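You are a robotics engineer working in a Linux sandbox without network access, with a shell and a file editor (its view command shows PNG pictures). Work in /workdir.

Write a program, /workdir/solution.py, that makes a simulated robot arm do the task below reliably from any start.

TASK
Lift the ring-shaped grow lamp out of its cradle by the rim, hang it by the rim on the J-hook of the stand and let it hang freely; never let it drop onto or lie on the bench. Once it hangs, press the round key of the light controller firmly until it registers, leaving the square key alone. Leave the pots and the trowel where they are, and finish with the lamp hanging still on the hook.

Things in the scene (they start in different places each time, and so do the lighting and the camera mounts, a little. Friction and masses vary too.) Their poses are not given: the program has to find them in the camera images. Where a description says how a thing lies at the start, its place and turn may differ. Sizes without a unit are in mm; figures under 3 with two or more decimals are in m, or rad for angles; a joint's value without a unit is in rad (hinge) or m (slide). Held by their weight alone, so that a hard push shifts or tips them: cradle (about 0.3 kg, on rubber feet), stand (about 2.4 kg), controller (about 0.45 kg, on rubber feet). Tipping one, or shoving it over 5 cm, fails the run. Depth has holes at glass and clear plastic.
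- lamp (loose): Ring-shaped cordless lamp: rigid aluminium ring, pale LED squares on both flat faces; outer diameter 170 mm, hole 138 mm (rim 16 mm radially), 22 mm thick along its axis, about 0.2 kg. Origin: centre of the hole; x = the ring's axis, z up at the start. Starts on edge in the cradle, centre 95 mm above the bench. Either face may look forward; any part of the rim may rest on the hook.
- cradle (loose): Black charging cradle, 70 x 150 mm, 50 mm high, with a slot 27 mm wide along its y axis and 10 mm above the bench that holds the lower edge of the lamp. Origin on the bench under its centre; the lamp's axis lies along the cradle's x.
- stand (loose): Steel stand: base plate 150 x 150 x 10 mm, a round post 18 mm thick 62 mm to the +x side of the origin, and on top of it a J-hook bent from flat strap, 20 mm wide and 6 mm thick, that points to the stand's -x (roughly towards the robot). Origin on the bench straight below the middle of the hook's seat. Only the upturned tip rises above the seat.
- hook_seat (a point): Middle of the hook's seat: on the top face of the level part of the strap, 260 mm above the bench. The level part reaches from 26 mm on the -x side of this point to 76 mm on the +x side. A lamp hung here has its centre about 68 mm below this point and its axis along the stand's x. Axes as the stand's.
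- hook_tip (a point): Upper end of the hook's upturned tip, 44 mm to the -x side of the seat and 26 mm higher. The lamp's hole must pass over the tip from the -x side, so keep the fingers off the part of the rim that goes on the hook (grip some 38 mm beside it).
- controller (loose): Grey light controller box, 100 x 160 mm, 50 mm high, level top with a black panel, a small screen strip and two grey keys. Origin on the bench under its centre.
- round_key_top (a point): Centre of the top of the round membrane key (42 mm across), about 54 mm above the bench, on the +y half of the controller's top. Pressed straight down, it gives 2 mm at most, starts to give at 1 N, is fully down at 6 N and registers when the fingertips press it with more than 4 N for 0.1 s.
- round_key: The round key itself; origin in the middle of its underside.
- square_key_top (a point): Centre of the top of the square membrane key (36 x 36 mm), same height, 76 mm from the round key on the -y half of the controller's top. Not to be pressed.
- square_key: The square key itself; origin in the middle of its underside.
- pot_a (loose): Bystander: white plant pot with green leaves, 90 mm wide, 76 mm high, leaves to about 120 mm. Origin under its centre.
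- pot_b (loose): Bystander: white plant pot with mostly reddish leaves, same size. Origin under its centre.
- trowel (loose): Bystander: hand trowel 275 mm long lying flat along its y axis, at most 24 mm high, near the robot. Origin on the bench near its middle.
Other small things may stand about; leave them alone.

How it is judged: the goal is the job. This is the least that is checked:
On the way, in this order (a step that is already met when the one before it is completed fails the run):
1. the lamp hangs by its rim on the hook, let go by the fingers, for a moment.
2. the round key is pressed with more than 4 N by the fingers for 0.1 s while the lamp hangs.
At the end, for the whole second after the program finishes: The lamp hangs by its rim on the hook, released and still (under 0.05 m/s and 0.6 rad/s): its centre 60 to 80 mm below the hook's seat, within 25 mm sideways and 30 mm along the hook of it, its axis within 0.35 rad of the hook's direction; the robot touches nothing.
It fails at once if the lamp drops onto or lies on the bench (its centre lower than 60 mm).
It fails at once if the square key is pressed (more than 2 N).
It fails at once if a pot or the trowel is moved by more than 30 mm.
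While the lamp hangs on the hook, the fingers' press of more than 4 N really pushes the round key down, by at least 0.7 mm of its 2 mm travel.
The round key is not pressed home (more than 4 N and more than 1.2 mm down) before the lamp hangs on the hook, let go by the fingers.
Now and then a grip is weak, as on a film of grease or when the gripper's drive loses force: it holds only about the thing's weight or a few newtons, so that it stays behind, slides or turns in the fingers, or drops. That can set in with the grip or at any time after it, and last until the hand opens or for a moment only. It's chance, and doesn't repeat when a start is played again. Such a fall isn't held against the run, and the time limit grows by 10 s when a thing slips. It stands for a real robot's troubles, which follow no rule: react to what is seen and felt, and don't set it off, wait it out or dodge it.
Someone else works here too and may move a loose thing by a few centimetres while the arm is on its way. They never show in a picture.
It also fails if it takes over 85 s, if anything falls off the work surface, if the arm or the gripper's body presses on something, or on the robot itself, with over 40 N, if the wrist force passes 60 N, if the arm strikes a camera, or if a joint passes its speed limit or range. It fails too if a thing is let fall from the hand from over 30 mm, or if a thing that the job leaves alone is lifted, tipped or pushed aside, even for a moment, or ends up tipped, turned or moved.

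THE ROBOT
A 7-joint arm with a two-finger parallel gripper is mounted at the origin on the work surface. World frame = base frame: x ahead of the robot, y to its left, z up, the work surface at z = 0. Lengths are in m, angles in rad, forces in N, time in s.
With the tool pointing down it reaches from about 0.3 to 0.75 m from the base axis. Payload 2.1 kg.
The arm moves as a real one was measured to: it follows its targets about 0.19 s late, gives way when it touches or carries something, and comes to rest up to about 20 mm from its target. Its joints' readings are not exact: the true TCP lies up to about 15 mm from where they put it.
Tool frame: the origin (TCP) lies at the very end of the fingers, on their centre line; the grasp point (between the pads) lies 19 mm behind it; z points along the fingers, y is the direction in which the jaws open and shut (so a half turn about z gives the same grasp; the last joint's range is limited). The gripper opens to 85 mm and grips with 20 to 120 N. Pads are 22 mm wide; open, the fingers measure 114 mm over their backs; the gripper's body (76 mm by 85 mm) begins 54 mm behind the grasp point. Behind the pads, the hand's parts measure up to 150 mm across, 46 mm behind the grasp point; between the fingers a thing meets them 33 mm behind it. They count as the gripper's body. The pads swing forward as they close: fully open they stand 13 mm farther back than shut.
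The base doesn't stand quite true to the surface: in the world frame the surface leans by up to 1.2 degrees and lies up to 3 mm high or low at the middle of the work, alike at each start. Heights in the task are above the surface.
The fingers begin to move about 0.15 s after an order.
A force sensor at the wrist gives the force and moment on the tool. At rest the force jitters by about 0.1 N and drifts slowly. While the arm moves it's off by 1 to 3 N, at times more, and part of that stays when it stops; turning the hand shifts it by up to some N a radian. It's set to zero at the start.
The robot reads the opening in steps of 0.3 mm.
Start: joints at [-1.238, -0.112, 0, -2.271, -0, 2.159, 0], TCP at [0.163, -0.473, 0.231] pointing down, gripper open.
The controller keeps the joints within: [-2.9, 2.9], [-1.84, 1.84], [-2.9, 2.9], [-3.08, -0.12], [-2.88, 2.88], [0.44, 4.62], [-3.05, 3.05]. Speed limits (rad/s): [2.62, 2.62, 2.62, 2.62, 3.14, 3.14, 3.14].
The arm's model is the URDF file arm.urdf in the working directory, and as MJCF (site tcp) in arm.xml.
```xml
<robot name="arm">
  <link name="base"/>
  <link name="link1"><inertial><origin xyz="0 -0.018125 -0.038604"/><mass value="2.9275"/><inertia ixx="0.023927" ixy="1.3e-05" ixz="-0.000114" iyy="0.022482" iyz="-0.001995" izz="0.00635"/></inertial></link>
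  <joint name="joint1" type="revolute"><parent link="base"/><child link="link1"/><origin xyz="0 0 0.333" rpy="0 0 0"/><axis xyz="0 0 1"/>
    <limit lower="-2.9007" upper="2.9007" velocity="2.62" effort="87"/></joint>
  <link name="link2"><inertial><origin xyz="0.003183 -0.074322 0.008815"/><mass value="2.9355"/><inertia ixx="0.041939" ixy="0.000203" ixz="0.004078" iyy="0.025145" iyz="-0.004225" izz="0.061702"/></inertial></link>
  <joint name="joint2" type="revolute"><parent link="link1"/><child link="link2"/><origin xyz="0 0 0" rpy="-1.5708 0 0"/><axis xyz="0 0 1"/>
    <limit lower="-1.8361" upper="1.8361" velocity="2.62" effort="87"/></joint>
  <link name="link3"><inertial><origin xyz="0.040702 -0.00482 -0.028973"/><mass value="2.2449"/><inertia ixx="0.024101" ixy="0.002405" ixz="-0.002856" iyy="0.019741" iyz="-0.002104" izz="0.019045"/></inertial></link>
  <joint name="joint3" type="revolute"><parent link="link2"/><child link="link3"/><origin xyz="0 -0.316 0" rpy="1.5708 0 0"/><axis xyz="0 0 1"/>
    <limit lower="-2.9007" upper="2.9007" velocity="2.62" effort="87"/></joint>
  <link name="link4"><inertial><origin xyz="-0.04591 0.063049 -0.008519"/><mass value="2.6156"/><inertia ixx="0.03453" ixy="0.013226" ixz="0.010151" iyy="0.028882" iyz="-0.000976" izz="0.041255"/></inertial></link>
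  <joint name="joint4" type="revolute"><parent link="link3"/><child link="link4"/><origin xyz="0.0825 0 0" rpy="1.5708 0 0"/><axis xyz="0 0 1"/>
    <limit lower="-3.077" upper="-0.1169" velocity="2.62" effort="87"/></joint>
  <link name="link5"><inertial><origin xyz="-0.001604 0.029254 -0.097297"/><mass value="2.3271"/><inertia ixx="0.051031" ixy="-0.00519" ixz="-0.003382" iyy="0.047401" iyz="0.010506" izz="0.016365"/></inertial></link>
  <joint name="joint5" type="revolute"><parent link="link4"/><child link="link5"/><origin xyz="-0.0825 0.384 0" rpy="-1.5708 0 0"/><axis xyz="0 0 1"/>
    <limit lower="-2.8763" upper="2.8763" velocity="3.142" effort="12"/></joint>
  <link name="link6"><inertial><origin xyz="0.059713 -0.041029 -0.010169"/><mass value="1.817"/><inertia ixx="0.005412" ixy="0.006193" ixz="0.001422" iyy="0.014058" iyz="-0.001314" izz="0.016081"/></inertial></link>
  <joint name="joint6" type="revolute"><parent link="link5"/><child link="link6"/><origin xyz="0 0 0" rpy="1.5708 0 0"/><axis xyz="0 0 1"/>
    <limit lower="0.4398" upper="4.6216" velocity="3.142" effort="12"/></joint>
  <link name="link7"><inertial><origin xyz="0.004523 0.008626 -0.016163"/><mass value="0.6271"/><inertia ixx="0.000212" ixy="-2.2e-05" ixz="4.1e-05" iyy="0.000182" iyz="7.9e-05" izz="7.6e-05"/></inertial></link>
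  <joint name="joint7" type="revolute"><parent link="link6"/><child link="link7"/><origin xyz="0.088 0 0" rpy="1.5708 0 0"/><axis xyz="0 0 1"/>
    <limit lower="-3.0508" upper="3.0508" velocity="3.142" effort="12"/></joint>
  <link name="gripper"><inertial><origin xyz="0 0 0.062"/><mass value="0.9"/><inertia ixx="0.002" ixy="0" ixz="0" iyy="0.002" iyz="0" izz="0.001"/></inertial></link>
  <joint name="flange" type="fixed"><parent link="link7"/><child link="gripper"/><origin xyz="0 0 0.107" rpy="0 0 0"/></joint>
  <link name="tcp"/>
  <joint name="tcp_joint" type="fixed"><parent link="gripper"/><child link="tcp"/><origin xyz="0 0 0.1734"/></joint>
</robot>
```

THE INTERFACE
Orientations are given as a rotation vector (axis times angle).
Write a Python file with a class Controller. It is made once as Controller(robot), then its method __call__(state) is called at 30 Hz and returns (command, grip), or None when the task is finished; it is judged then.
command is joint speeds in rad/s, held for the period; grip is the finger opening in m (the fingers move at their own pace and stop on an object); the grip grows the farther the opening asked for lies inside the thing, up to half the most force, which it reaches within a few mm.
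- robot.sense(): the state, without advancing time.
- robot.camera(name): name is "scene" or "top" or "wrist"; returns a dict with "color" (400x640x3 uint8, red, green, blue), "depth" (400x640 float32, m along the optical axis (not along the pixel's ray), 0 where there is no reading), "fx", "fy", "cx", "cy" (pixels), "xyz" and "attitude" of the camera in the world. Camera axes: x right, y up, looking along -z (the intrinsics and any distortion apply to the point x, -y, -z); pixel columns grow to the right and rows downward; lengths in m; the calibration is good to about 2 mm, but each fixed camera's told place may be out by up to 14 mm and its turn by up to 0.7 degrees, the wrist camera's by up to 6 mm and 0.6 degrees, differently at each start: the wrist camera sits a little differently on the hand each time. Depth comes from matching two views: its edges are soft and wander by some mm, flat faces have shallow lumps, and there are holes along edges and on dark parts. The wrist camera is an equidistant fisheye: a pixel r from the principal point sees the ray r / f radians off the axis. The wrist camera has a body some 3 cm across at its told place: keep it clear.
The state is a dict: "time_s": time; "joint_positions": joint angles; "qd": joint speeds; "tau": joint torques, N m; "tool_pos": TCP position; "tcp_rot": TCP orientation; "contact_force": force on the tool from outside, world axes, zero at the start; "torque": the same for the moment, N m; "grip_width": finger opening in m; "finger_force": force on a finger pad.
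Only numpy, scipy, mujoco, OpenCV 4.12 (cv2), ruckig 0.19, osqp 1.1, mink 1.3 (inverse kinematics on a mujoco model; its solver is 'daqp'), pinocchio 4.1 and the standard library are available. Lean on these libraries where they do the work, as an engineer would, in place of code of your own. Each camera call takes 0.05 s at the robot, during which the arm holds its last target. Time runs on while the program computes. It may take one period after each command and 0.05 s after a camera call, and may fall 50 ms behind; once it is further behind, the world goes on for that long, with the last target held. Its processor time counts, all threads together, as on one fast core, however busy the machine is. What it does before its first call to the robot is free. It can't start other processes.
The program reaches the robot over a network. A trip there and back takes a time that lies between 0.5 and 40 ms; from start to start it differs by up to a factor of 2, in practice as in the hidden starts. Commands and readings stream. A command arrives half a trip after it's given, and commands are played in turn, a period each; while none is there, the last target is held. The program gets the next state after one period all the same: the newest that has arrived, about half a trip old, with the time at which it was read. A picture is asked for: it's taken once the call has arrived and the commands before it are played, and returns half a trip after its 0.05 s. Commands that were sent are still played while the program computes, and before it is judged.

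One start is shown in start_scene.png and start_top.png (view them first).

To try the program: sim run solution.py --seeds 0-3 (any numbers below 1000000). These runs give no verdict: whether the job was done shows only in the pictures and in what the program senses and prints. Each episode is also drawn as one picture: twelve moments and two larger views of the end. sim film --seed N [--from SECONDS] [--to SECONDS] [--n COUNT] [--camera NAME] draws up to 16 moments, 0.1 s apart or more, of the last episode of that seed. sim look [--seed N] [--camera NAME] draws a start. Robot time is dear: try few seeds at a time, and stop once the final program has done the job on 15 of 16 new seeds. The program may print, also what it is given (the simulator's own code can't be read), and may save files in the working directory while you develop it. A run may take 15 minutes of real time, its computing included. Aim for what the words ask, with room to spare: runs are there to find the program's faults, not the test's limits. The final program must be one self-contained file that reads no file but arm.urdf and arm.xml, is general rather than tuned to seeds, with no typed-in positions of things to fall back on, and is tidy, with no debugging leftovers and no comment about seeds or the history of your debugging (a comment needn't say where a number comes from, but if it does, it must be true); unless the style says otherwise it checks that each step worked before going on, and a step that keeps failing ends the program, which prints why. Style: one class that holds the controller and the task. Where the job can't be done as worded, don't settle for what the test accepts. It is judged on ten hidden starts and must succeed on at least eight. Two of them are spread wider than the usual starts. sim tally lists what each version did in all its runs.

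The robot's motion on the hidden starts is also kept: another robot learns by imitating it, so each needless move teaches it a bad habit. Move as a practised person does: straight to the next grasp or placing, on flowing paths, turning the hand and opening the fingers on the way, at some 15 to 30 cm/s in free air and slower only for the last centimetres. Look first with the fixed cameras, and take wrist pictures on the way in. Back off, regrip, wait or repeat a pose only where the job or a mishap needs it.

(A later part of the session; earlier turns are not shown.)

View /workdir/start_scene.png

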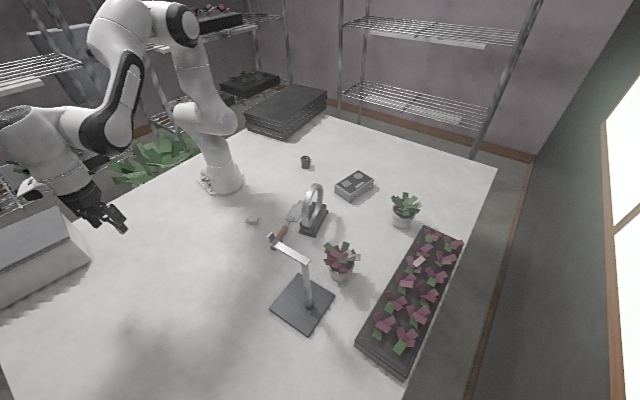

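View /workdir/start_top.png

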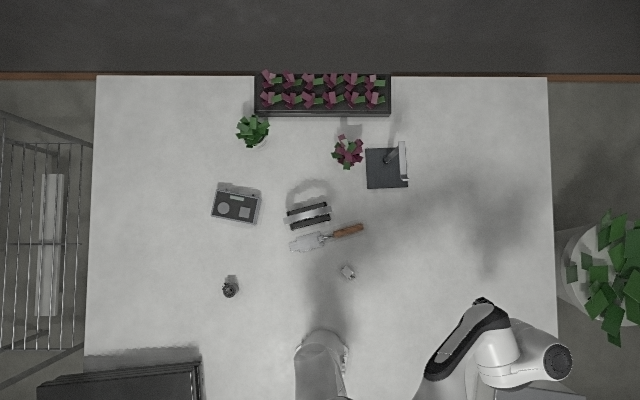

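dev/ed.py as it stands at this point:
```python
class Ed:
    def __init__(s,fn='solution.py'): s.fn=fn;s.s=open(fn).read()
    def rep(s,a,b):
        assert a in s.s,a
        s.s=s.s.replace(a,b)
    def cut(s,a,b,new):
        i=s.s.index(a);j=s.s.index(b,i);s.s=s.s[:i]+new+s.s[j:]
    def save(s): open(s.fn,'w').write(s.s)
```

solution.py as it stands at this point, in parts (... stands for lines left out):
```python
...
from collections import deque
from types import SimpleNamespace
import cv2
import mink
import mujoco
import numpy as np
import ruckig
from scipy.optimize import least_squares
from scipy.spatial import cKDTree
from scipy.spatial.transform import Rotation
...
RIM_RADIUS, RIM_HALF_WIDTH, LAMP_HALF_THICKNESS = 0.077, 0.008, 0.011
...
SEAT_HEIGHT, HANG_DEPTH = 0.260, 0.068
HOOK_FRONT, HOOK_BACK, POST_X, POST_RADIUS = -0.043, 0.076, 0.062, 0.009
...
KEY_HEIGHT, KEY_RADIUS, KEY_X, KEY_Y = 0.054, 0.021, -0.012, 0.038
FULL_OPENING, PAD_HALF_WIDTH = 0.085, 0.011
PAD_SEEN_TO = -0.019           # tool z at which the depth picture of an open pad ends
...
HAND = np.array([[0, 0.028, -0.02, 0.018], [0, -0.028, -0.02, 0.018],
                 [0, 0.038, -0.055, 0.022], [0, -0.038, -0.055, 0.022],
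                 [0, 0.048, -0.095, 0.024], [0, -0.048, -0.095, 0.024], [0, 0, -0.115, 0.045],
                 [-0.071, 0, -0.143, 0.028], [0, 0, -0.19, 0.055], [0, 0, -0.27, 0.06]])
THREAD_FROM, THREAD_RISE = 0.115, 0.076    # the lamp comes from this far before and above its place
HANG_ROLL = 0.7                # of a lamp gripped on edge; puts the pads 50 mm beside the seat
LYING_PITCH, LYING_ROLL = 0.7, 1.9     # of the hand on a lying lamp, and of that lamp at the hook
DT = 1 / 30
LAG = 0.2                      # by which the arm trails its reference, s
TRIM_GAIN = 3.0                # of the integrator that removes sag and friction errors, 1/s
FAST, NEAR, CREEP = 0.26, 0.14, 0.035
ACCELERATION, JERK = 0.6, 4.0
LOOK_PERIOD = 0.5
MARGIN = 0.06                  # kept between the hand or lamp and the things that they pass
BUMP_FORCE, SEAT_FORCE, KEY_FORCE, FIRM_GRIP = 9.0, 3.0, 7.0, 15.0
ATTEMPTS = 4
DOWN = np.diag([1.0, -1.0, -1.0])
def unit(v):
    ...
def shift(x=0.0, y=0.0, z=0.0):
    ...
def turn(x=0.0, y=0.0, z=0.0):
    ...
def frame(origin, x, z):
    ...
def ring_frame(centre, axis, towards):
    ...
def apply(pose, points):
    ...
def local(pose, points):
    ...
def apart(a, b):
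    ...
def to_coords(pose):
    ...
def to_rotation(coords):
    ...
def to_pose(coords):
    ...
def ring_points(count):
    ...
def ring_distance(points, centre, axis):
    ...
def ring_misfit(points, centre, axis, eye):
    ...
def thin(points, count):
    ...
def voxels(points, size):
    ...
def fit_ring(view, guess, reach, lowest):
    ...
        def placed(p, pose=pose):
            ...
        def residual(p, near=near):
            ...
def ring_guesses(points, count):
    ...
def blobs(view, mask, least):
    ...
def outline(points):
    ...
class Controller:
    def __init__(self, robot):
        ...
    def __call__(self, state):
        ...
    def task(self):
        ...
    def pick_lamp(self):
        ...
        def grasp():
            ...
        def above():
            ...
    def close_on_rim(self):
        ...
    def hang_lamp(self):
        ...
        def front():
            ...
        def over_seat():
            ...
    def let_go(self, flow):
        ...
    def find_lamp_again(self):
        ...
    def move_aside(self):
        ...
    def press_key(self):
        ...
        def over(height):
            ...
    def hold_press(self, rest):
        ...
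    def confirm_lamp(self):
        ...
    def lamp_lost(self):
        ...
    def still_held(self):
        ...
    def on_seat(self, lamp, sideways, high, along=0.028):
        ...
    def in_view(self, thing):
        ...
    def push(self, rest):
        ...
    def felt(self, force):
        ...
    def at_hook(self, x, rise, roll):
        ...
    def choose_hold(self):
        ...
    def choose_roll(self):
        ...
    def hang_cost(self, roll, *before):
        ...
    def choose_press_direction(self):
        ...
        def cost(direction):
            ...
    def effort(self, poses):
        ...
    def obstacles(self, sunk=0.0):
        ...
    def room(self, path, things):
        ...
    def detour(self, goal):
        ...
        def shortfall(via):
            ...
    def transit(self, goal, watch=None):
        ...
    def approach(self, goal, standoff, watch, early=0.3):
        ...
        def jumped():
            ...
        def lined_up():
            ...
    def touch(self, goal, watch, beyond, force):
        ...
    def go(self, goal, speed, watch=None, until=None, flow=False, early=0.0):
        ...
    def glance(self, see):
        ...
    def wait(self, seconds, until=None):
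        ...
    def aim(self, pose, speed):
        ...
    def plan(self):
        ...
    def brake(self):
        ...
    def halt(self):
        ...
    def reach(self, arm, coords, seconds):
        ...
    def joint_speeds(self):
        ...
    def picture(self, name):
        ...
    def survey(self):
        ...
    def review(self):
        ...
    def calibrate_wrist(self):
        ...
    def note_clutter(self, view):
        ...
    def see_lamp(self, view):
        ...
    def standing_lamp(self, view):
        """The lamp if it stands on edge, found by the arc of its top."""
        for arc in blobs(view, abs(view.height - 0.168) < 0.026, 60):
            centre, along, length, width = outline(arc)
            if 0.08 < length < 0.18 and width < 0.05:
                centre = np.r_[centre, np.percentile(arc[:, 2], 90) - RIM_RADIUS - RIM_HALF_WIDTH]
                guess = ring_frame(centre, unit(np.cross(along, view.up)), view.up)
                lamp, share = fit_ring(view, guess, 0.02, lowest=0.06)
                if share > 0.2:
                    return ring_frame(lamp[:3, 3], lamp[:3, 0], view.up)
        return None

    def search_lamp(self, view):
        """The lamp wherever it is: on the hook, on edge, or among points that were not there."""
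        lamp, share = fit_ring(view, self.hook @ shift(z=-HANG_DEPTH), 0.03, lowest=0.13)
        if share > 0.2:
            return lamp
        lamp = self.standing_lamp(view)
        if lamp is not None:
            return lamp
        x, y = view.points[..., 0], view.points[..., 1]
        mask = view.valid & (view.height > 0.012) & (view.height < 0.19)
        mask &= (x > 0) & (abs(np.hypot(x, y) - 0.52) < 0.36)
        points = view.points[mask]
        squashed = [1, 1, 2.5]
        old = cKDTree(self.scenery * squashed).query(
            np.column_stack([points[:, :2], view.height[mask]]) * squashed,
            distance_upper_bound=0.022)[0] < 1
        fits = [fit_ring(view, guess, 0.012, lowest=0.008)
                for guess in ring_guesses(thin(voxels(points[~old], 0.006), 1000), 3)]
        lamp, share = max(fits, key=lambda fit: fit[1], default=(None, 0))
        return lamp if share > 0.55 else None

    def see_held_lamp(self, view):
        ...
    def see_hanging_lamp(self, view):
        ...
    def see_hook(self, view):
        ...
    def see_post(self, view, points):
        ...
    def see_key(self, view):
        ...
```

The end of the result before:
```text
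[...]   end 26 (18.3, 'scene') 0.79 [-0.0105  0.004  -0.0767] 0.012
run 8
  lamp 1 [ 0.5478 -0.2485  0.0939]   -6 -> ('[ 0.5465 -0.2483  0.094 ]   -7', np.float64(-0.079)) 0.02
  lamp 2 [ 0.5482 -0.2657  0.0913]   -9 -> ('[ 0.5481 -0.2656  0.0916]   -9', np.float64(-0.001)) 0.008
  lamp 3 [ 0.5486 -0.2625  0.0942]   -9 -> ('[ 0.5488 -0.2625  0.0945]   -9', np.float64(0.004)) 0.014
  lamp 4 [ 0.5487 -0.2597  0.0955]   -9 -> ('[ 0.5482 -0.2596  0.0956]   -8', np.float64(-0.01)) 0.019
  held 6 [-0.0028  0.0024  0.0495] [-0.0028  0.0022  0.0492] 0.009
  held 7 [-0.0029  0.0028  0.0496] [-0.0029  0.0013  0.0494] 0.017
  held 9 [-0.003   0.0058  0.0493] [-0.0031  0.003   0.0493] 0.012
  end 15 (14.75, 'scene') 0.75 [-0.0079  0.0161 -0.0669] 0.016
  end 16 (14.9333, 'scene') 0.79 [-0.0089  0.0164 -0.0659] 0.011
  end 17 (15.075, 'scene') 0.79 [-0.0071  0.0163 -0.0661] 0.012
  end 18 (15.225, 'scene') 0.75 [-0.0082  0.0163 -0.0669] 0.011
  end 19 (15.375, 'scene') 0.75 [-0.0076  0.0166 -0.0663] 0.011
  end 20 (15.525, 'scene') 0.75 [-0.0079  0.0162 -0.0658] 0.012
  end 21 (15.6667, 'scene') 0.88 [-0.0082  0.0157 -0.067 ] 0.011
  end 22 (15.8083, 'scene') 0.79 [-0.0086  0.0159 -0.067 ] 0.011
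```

```bash
cd /workdir/dev; python - <<'E'
from ed import Ed
e=Ed('../solution.py')
e.rep("""                if share > 0.2:
                    return ring_frame(lamp[:3, 3], lamp[:3, 0], view.up)
""","""                if share > 0.2:
                    # A fixed camera sees too little of the faces to tell whether the lamp leans.
                    return (ring_frame if view.wrist else frame)(lamp[:3, 3], lamp[:3, 0], view.up)
""")
e.save()
E
cat > inj.py <<'E'

Logged = Controller
class Controller(Logged):
    _t0=None
    def __call__(s,st):
        r=super().__call__(st)
        if r is None: return r
        if s._t0 is None and s.carrying and WHEN(s): s._t0=s.now;print('inject at',s.now)
        if s._t0 is not None and s.now<s._t0+HOLD: return r[0],.03
        return r
FLUSH=60
E
cd ..; mk(){ cat solution.py dev/tail.py dev/inj.py > dev/inj_$1.py; echo "$2" >> dev/inj_$1.py; }
mk a "WHEN=lambda s:True;HOLD=.8"
mk b "WHEN=lambda s:s.tool[2,3]>.29 and apart(s.tool,s.hook)<.33;HOLD=.3"
sim run dev/inj_a.py --seeds 5; sim run dev/inj_b.py --seeds 6
```

```text
seed 5: ran (22.51 s)
  peaks (forces smoothed over 0.04 s; joint_speed as a share of its limit): {'wrist_N': 10.3, 'joint_speed': 0.47}
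  printed:
    log 9
    inject at 3.9333
    The lamp slipped out of the fingers.
    Done: the round key was pressed and the lamp hangs still on the hook.
seed 5 drawn, picture: /workdir/pics/film_23_5.png
1 run
seed 6: ran (23.54 s, 0.06 s of it while the program computed)
  peaks (forces smoothed over 0.04 s; joint_speed as a share of its limit): {'wrist_N': 9.28, 'joint_speed': 0.59}
  printed:
    log 10
    inject at 5.575
    The lamp slipped out of the fingers.
    Done: the round key was pressed and the lamp hangs still on the hook.
seed 6 drawn, picture: /workdir/pics/film_24_6.png
1 run
```

View /workdir/pics/film_24_6.png

```bash
cd /workdir; python dev/an.py 9 | grep -v see_key; python dev/an.py 10; sim film --seed 6 --from 5.5 --to 16 --n 16
```

View /workdir/dev/o.png

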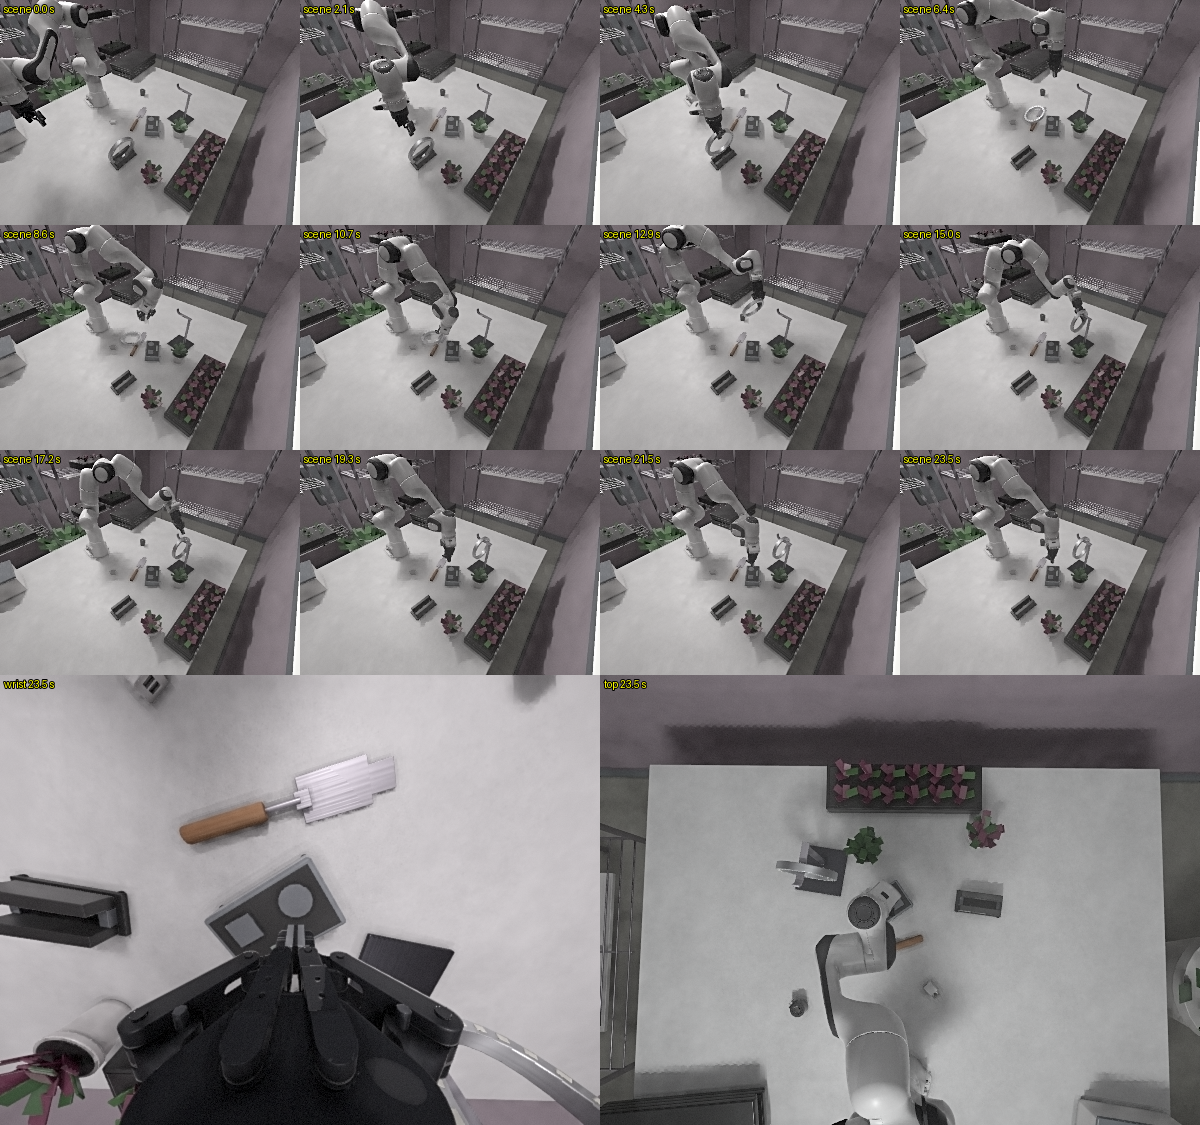

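```text
0.00 pick_lamp:300 transit:638 [ 0.1631 -0.4719  0.2295]
0.00     see_lamp #1 top 0.012 [ 0.3974 -0.3112  0.0916]   -4
0.00     see_hook #1 top 0.000 [0.5387 0.4225 0.2624]  -24
0.71     see_lamp #2 wrist 0.012 [ 0.3982 -0.3299  0.089 ]   -8
1.26     see_lamp #3 wrist 0.000 [ 0.3982 -0.3299  0.089 ]   -8
1.94     see_lamp #4 wrist 0.016 [ 0.3975 -0.3259  0.0923]   -7
2.22 pick_lamp:301 approach:652 [ 0.3486 -0.352   0.2406]
2.48     see_lamp #5 wrist 0.008 [ 0.3972 -0.3242  0.0934]   -7
3.03     see_lamp #6 wrist 0.016 [ 0.3976 -0.3227  0.0935]   -7
3.28 pick_lamp:305 [ 0.3955 -0.3266  0.1566]
3.55 pick_lamp:307 close_on_rim:319 [ 0.3983 -0.3238  0.1416]
3.55     see_hook #7 top 0.012 [0.5401 0.4114 0.2625]  -24
3.87 pick_lamp:307 close_on_rim:321 [ 0.4004 -0.3245  0.1429]
3.93 pick_lamp:312 [ 0.4003 -0.3244  0.1437]
4.67 hang_lamp:340 transit:637 [ 0.3973 -0.3224  0.1986]
5.07 find_lamp_again:391 [ 0.3927 -0.3176  0.2838]
5.68 pick_lamp:300 transit:638 [ 0.3956 -0.2657  0.2972]
5.80     see_lamp #10 wrist 0.012 [ 0.3932 -0.3238  0.0945]   -8
6.12 pick_lamp:301 approach:652 [ 0.39   -0.2712  0.2957]
6.35     see_lamp #11 wrist 0.012 [ 0.3936 -0.3232  0.0938]   -6
6.90     see_lamp #12 wrist 0.012 [ 0.3969 -0.3211  0.0938]   -8
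7.15 pick_lamp:305 [ 0.3929 -0.3199  0.1648]
7.42 pick_lamp:307 close_on_rim:319 [ 0.3941 -0.3218  0.1448]
7.42     see_hook #13 top 0.012 [0.5397 0.4107 0.2621]  -24
7.73 pick_lamp:307 close_on_rim:321 [ 0.3951 -0.3229  0.1442]
7.80 pick_lamp:312 [ 0.3954 -0.3232  0.1446]
8.53 hang_lamp:340 transit:637 [ 0.3972 -0.3228  0.196 ]
11.17 hang_lamp:340 transit:638 [0.3632 0.2265 0.3173]
11.60 hang_lamp:342 approach:652 [0.3693 0.3353 0.3216]
12.03     see_held_lamp #14 wrist 0.020 [ 0.0007 -0.001   0.0508]   90 centre in tool [ 0.0043 -0.0007  0.0507]
12.03     see_hook #14 wrist 0.020 [0.5471 0.409  0.2694]  -25 lamp in hook [-0.1283 -0.0249  0.0017]
12.57     see_hook #15 wrist 0.004 [0.5466 0.4107 0.2672]  -25 lamp in hook [-0.061   0.0242 -0.0043]
12.76 hang_lamp:355 [0.5083 0.4182 0.3074]
13.12 hang_lamp:356 touch:686 [0.5325 0.3886 0.3014]
13.32 hang_lamp:356 touch:684 [0.5345 0.3799 0.2858]
13.36 hang_lamp:356 touch:686 [0.5342 0.3793 0.2821]
13.36     see_post #16 wrist 0.000 [0.5476 0.4129 0.2655]  -25 lamp in hook [ 0.0004 -0.0035 -0.0255]
13.36     see_hook #16 wrist 0.004 [0.5476 0.4129 0.2655]  -25 lamp in hook [ 0.0004 -0.0035 -0.0255]
14.47 hang_lamp:372 let_go:378 [0.5349 0.3828 0.2357]
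14.47     see_held_lamp #17 wrist 0.008 [ 0.0002 -0.001   0.0508]   90 centre in tool [ 0.0044 -0.0002  0.0506]
14.47     see_post #17 wrist 0.000 [0.5473 0.4138 0.2657]  -25 lamp in hook [ 0.0016  0.0004 -0.0676]
14.47     see_hook #17 wrist 0.004 [0.5473 0.4138 0.2657]  -25 lamp in hook [ 0.0016  0.0004 -0.0676]
14.82 hang_lamp:372 let_go:381 [0.5354 0.3834 0.2335]
15.38 hang_lamp:373 [0.5369 0.3812 0.2356]
15.42 press_key:428 transit:638 [0.5378 0.3805 0.2406]
15.42     see_hanging_lamp #18 wrist 0.012 [0.5497 0.4141 0.1981]  -25 HUNG
17.28 press_key:429 approach:652 [0.5079 0.0288 0.2265]
18.10 press_key:432 touch:686 [ 0.5062 -0.0736  0.1291]
18.30 press_key:432 touch:684 [ 0.5105 -0.0735  0.1005]
18.33 press_key:432 touch:686 [ 0.511  -0.073   0.0958]
19.38 press_key:433 hold_press:459 [ 0.5173 -0.0665  0.0536]
19.62 press_key:437 [ 0.5173 -0.0665  0.0537]
20.52 confirm_lamp:477 [ 0.528  -0.0674  0.1069]
20.87  [ 0.5273 -0.0673  0.1209]
cpu [(0.0, 0.126), (20.52, 0.094)]
0.00 pick_lamp:300 transit:638 [ 0.1631 -0.4719  0.2295]
0.00     see_lamp #1 top 0.012 [ 0.5465 -0.2483  0.094 ]   -7
0.00     see_hook #1 top 0.004 [0.6108 0.2656 0.2572]   -9
0.00     see_key #1 top 0.004 [0.4985 0.077  0.0538]   35
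1.31     see_lamp #2 wrist 0.008 [ 0.5483 -0.2657  0.0916]   -9
1.85 pick_lamp:301 approach:652 [ 0.4373 -0.3122  0.2448]
1.85     see_lamp #3 wrist 0.008 [ 0.5482 -0.2624  0.0944]  -10
2.39     see_lamp #4 wrist 0.020 [ 0.5485 -0.2598  0.0957]  -10
2.87 pick_lamp:305 [ 0.5523 -0.2664  0.1688]
3.13 pick_lamp:307 close_on_rim:319 [ 0.552  -0.2592  0.1461]
3.13     see_hook #5 top 0.012 [0.6133 0.255  0.2586]  -10
3.13     see_key #5 top 0.020 [0.5005 0.0655 0.0538]   35
3.44 pick_lamp:307 close_on_rim:321 [ 0.5528 -0.2601  0.1453]
3.51 pick_lamp:312 [ 0.5524 -0.2605  0.1461]
4.24 hang_lamp:340 transit:637 [ 0.5472 -0.2586  0.2008]
6.08 hang_lamp:340 transit:638 [0.4873 0.0784 0.3401]
6.21 find_lamp_again:391 [0.4801 0.1108 0.3426]
7.14 pick_lamp:300 transit:638 [0.4806 0.1743 0.3468]
7.31     see_lamp #9 wrist 0.012 [0.3318 0.0508 0.0265]    4
7.85     see_lamp #10 wrist 0.008 [0.3316 0.0493 0.0267]  -28
8.36 pick_lamp:301 approach:652 [0.4069 0.1518 0.232 ]
8.39     see_lamp #11 wrist 0.008 [0.3321 0.0467 0.0264]  -17
8.94     see_lamp #12 wrist 0.016 [0.332  0.0482 0.0255]  -19
9.49     see_lamp #13 wrist 0.016 [0.3317 0.0511 0.025 ]  -22
9.71 pick_lamp:305 [0.3529 0.1245 0.0329]
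9.97 pick_lamp:307 close_on_rim:319 [0.3476 0.1238 0.0191]
9.97     see_hook #14 top 0.008 [0.6135 0.2543 0.2582]   -8
9.97     see_key #14 top 0.012 [0.5005 0.0655 0.0538]   35
10.08 pick_lamp:307 close_on_rim:321 [0.3479 0.1249 0.0192]
10.12 pick_lamp:312 [0.3483 0.1253 0.0194]
11.38 hang_lamp:340 transit:638 [0.3492 0.1298 0.1883]
13.08 hang_lamp:342 approach:652 [0.4649 0.2773 0.2593]
13.98 hang_lamp:355 [0.574  0.3257 0.2413]
14.35 hang_lamp:356 touch:686 [0.6208 0.3225 0.2301]
14.55 hang_lamp:356 touch:684 [0.6269 0.3239 0.2087]
14.58 hang_lamp:356 touch:686 [0.6269 0.3243 0.2043]
14.58     see_held_lamp #15 wrist 0.020 [0.0028 0.0097 0.0765]  -50 centre in tool [ 0.0042  0.0765 -0.009 ]
14.58     see_post #15 wrist 0.000 [0.623  0.2677 0.2673]   -8 lamp in hook [-0.0091 -0.0124 -0.0324]
14.58     see_hook #15 wrist 0.020 [0.623  0.2677 0.2673]   -8 lamp in hook [-0.0091 -0.0124 -0.0324]
15.72 hang_lamp:372 let_go:378 [0.6375 0.3354 0.1638]
15.72     see_held_lamp #16 wrist 0.008 [0.003  0.0097 0.0764]  -50 centre in tool [ 0.0045  0.0763 -0.0094]
15.72     see_held_lamp #16 wrist 0.008 [0.003  0.0097 0.0764]  -50 centre in tool [ 0.0045  0.0763 -0.0094]
15.72     see_post #16 wrist 0.000 [0.6218 0.267  0.2665]   -8 lamp in hook [ 0.0026  0.001  -0.0682]
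15.72     see_hook #16 wrist 0.016 [0.6218 0.267  0.2665]   -8 lamp in hook [ 0.0026  0.001  -0.0682]
16.10 hang_lamp:372 let_go:381 [0.6397 0.3352 0.1623]
16.60 hang_lamp:373 [0.6373 0.3413 0.1626]
16.63 press_key:428 transit:637 [0.6368 0.3435 0.1656]
16.63     see_hanging_lamp #17 wrist 0.012 [0.625  0.2677 0.1983]   -8 HUNG
17.25 press_key:428 transit:638 [0.5821 0.3535 0.2529]
17.58     see_key #18 wrist 0.012 [0.5079 0.0915 0.0548]   33 HUNG
18.13     see_key #19 wrist 0.008 [0.5079 0.0843 0.0588]   33 HUNG
18.35 press_key:429 approach:652 [0.4586 0.1815 0.2059]
18.68     see_key #20 wrist 0.008 [0.5106 0.0765 0.0591]   33 HUNG
19.16 press_key:432 touch:686 [0.4811 0.0779 0.1371]
19.36 press_key:432 touch:684 [0.4908 0.08   0.1082]
19.39 press_key:432 touch:686 [0.4925 0.0798 0.1035]
19.39     see_key #21 wrist 0.012 [0.5106 0.0765 0.0591]   33 HUNG
20.50 press_key:433 hold_press:459 [0.5104 0.0772 0.0549]
20.73 press_key:437 [0.5104 0.0772 0.055 ]
21.60 confirm_lamp:477 [0.5218 0.079  0.1063]
21.60     see_key #22 wrist 0.012 [0.5106 0.0765 0.0574]   33 HUNG
21.93  [0.5211 0.0792 0.1231]
cpu [(0.0, 0.129), (3.13, 0.06), (6.83, 0.085), (7.14, 0.166), (21.6, 0.088)]
picture: /workdir/pics/part_0_6.png
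```

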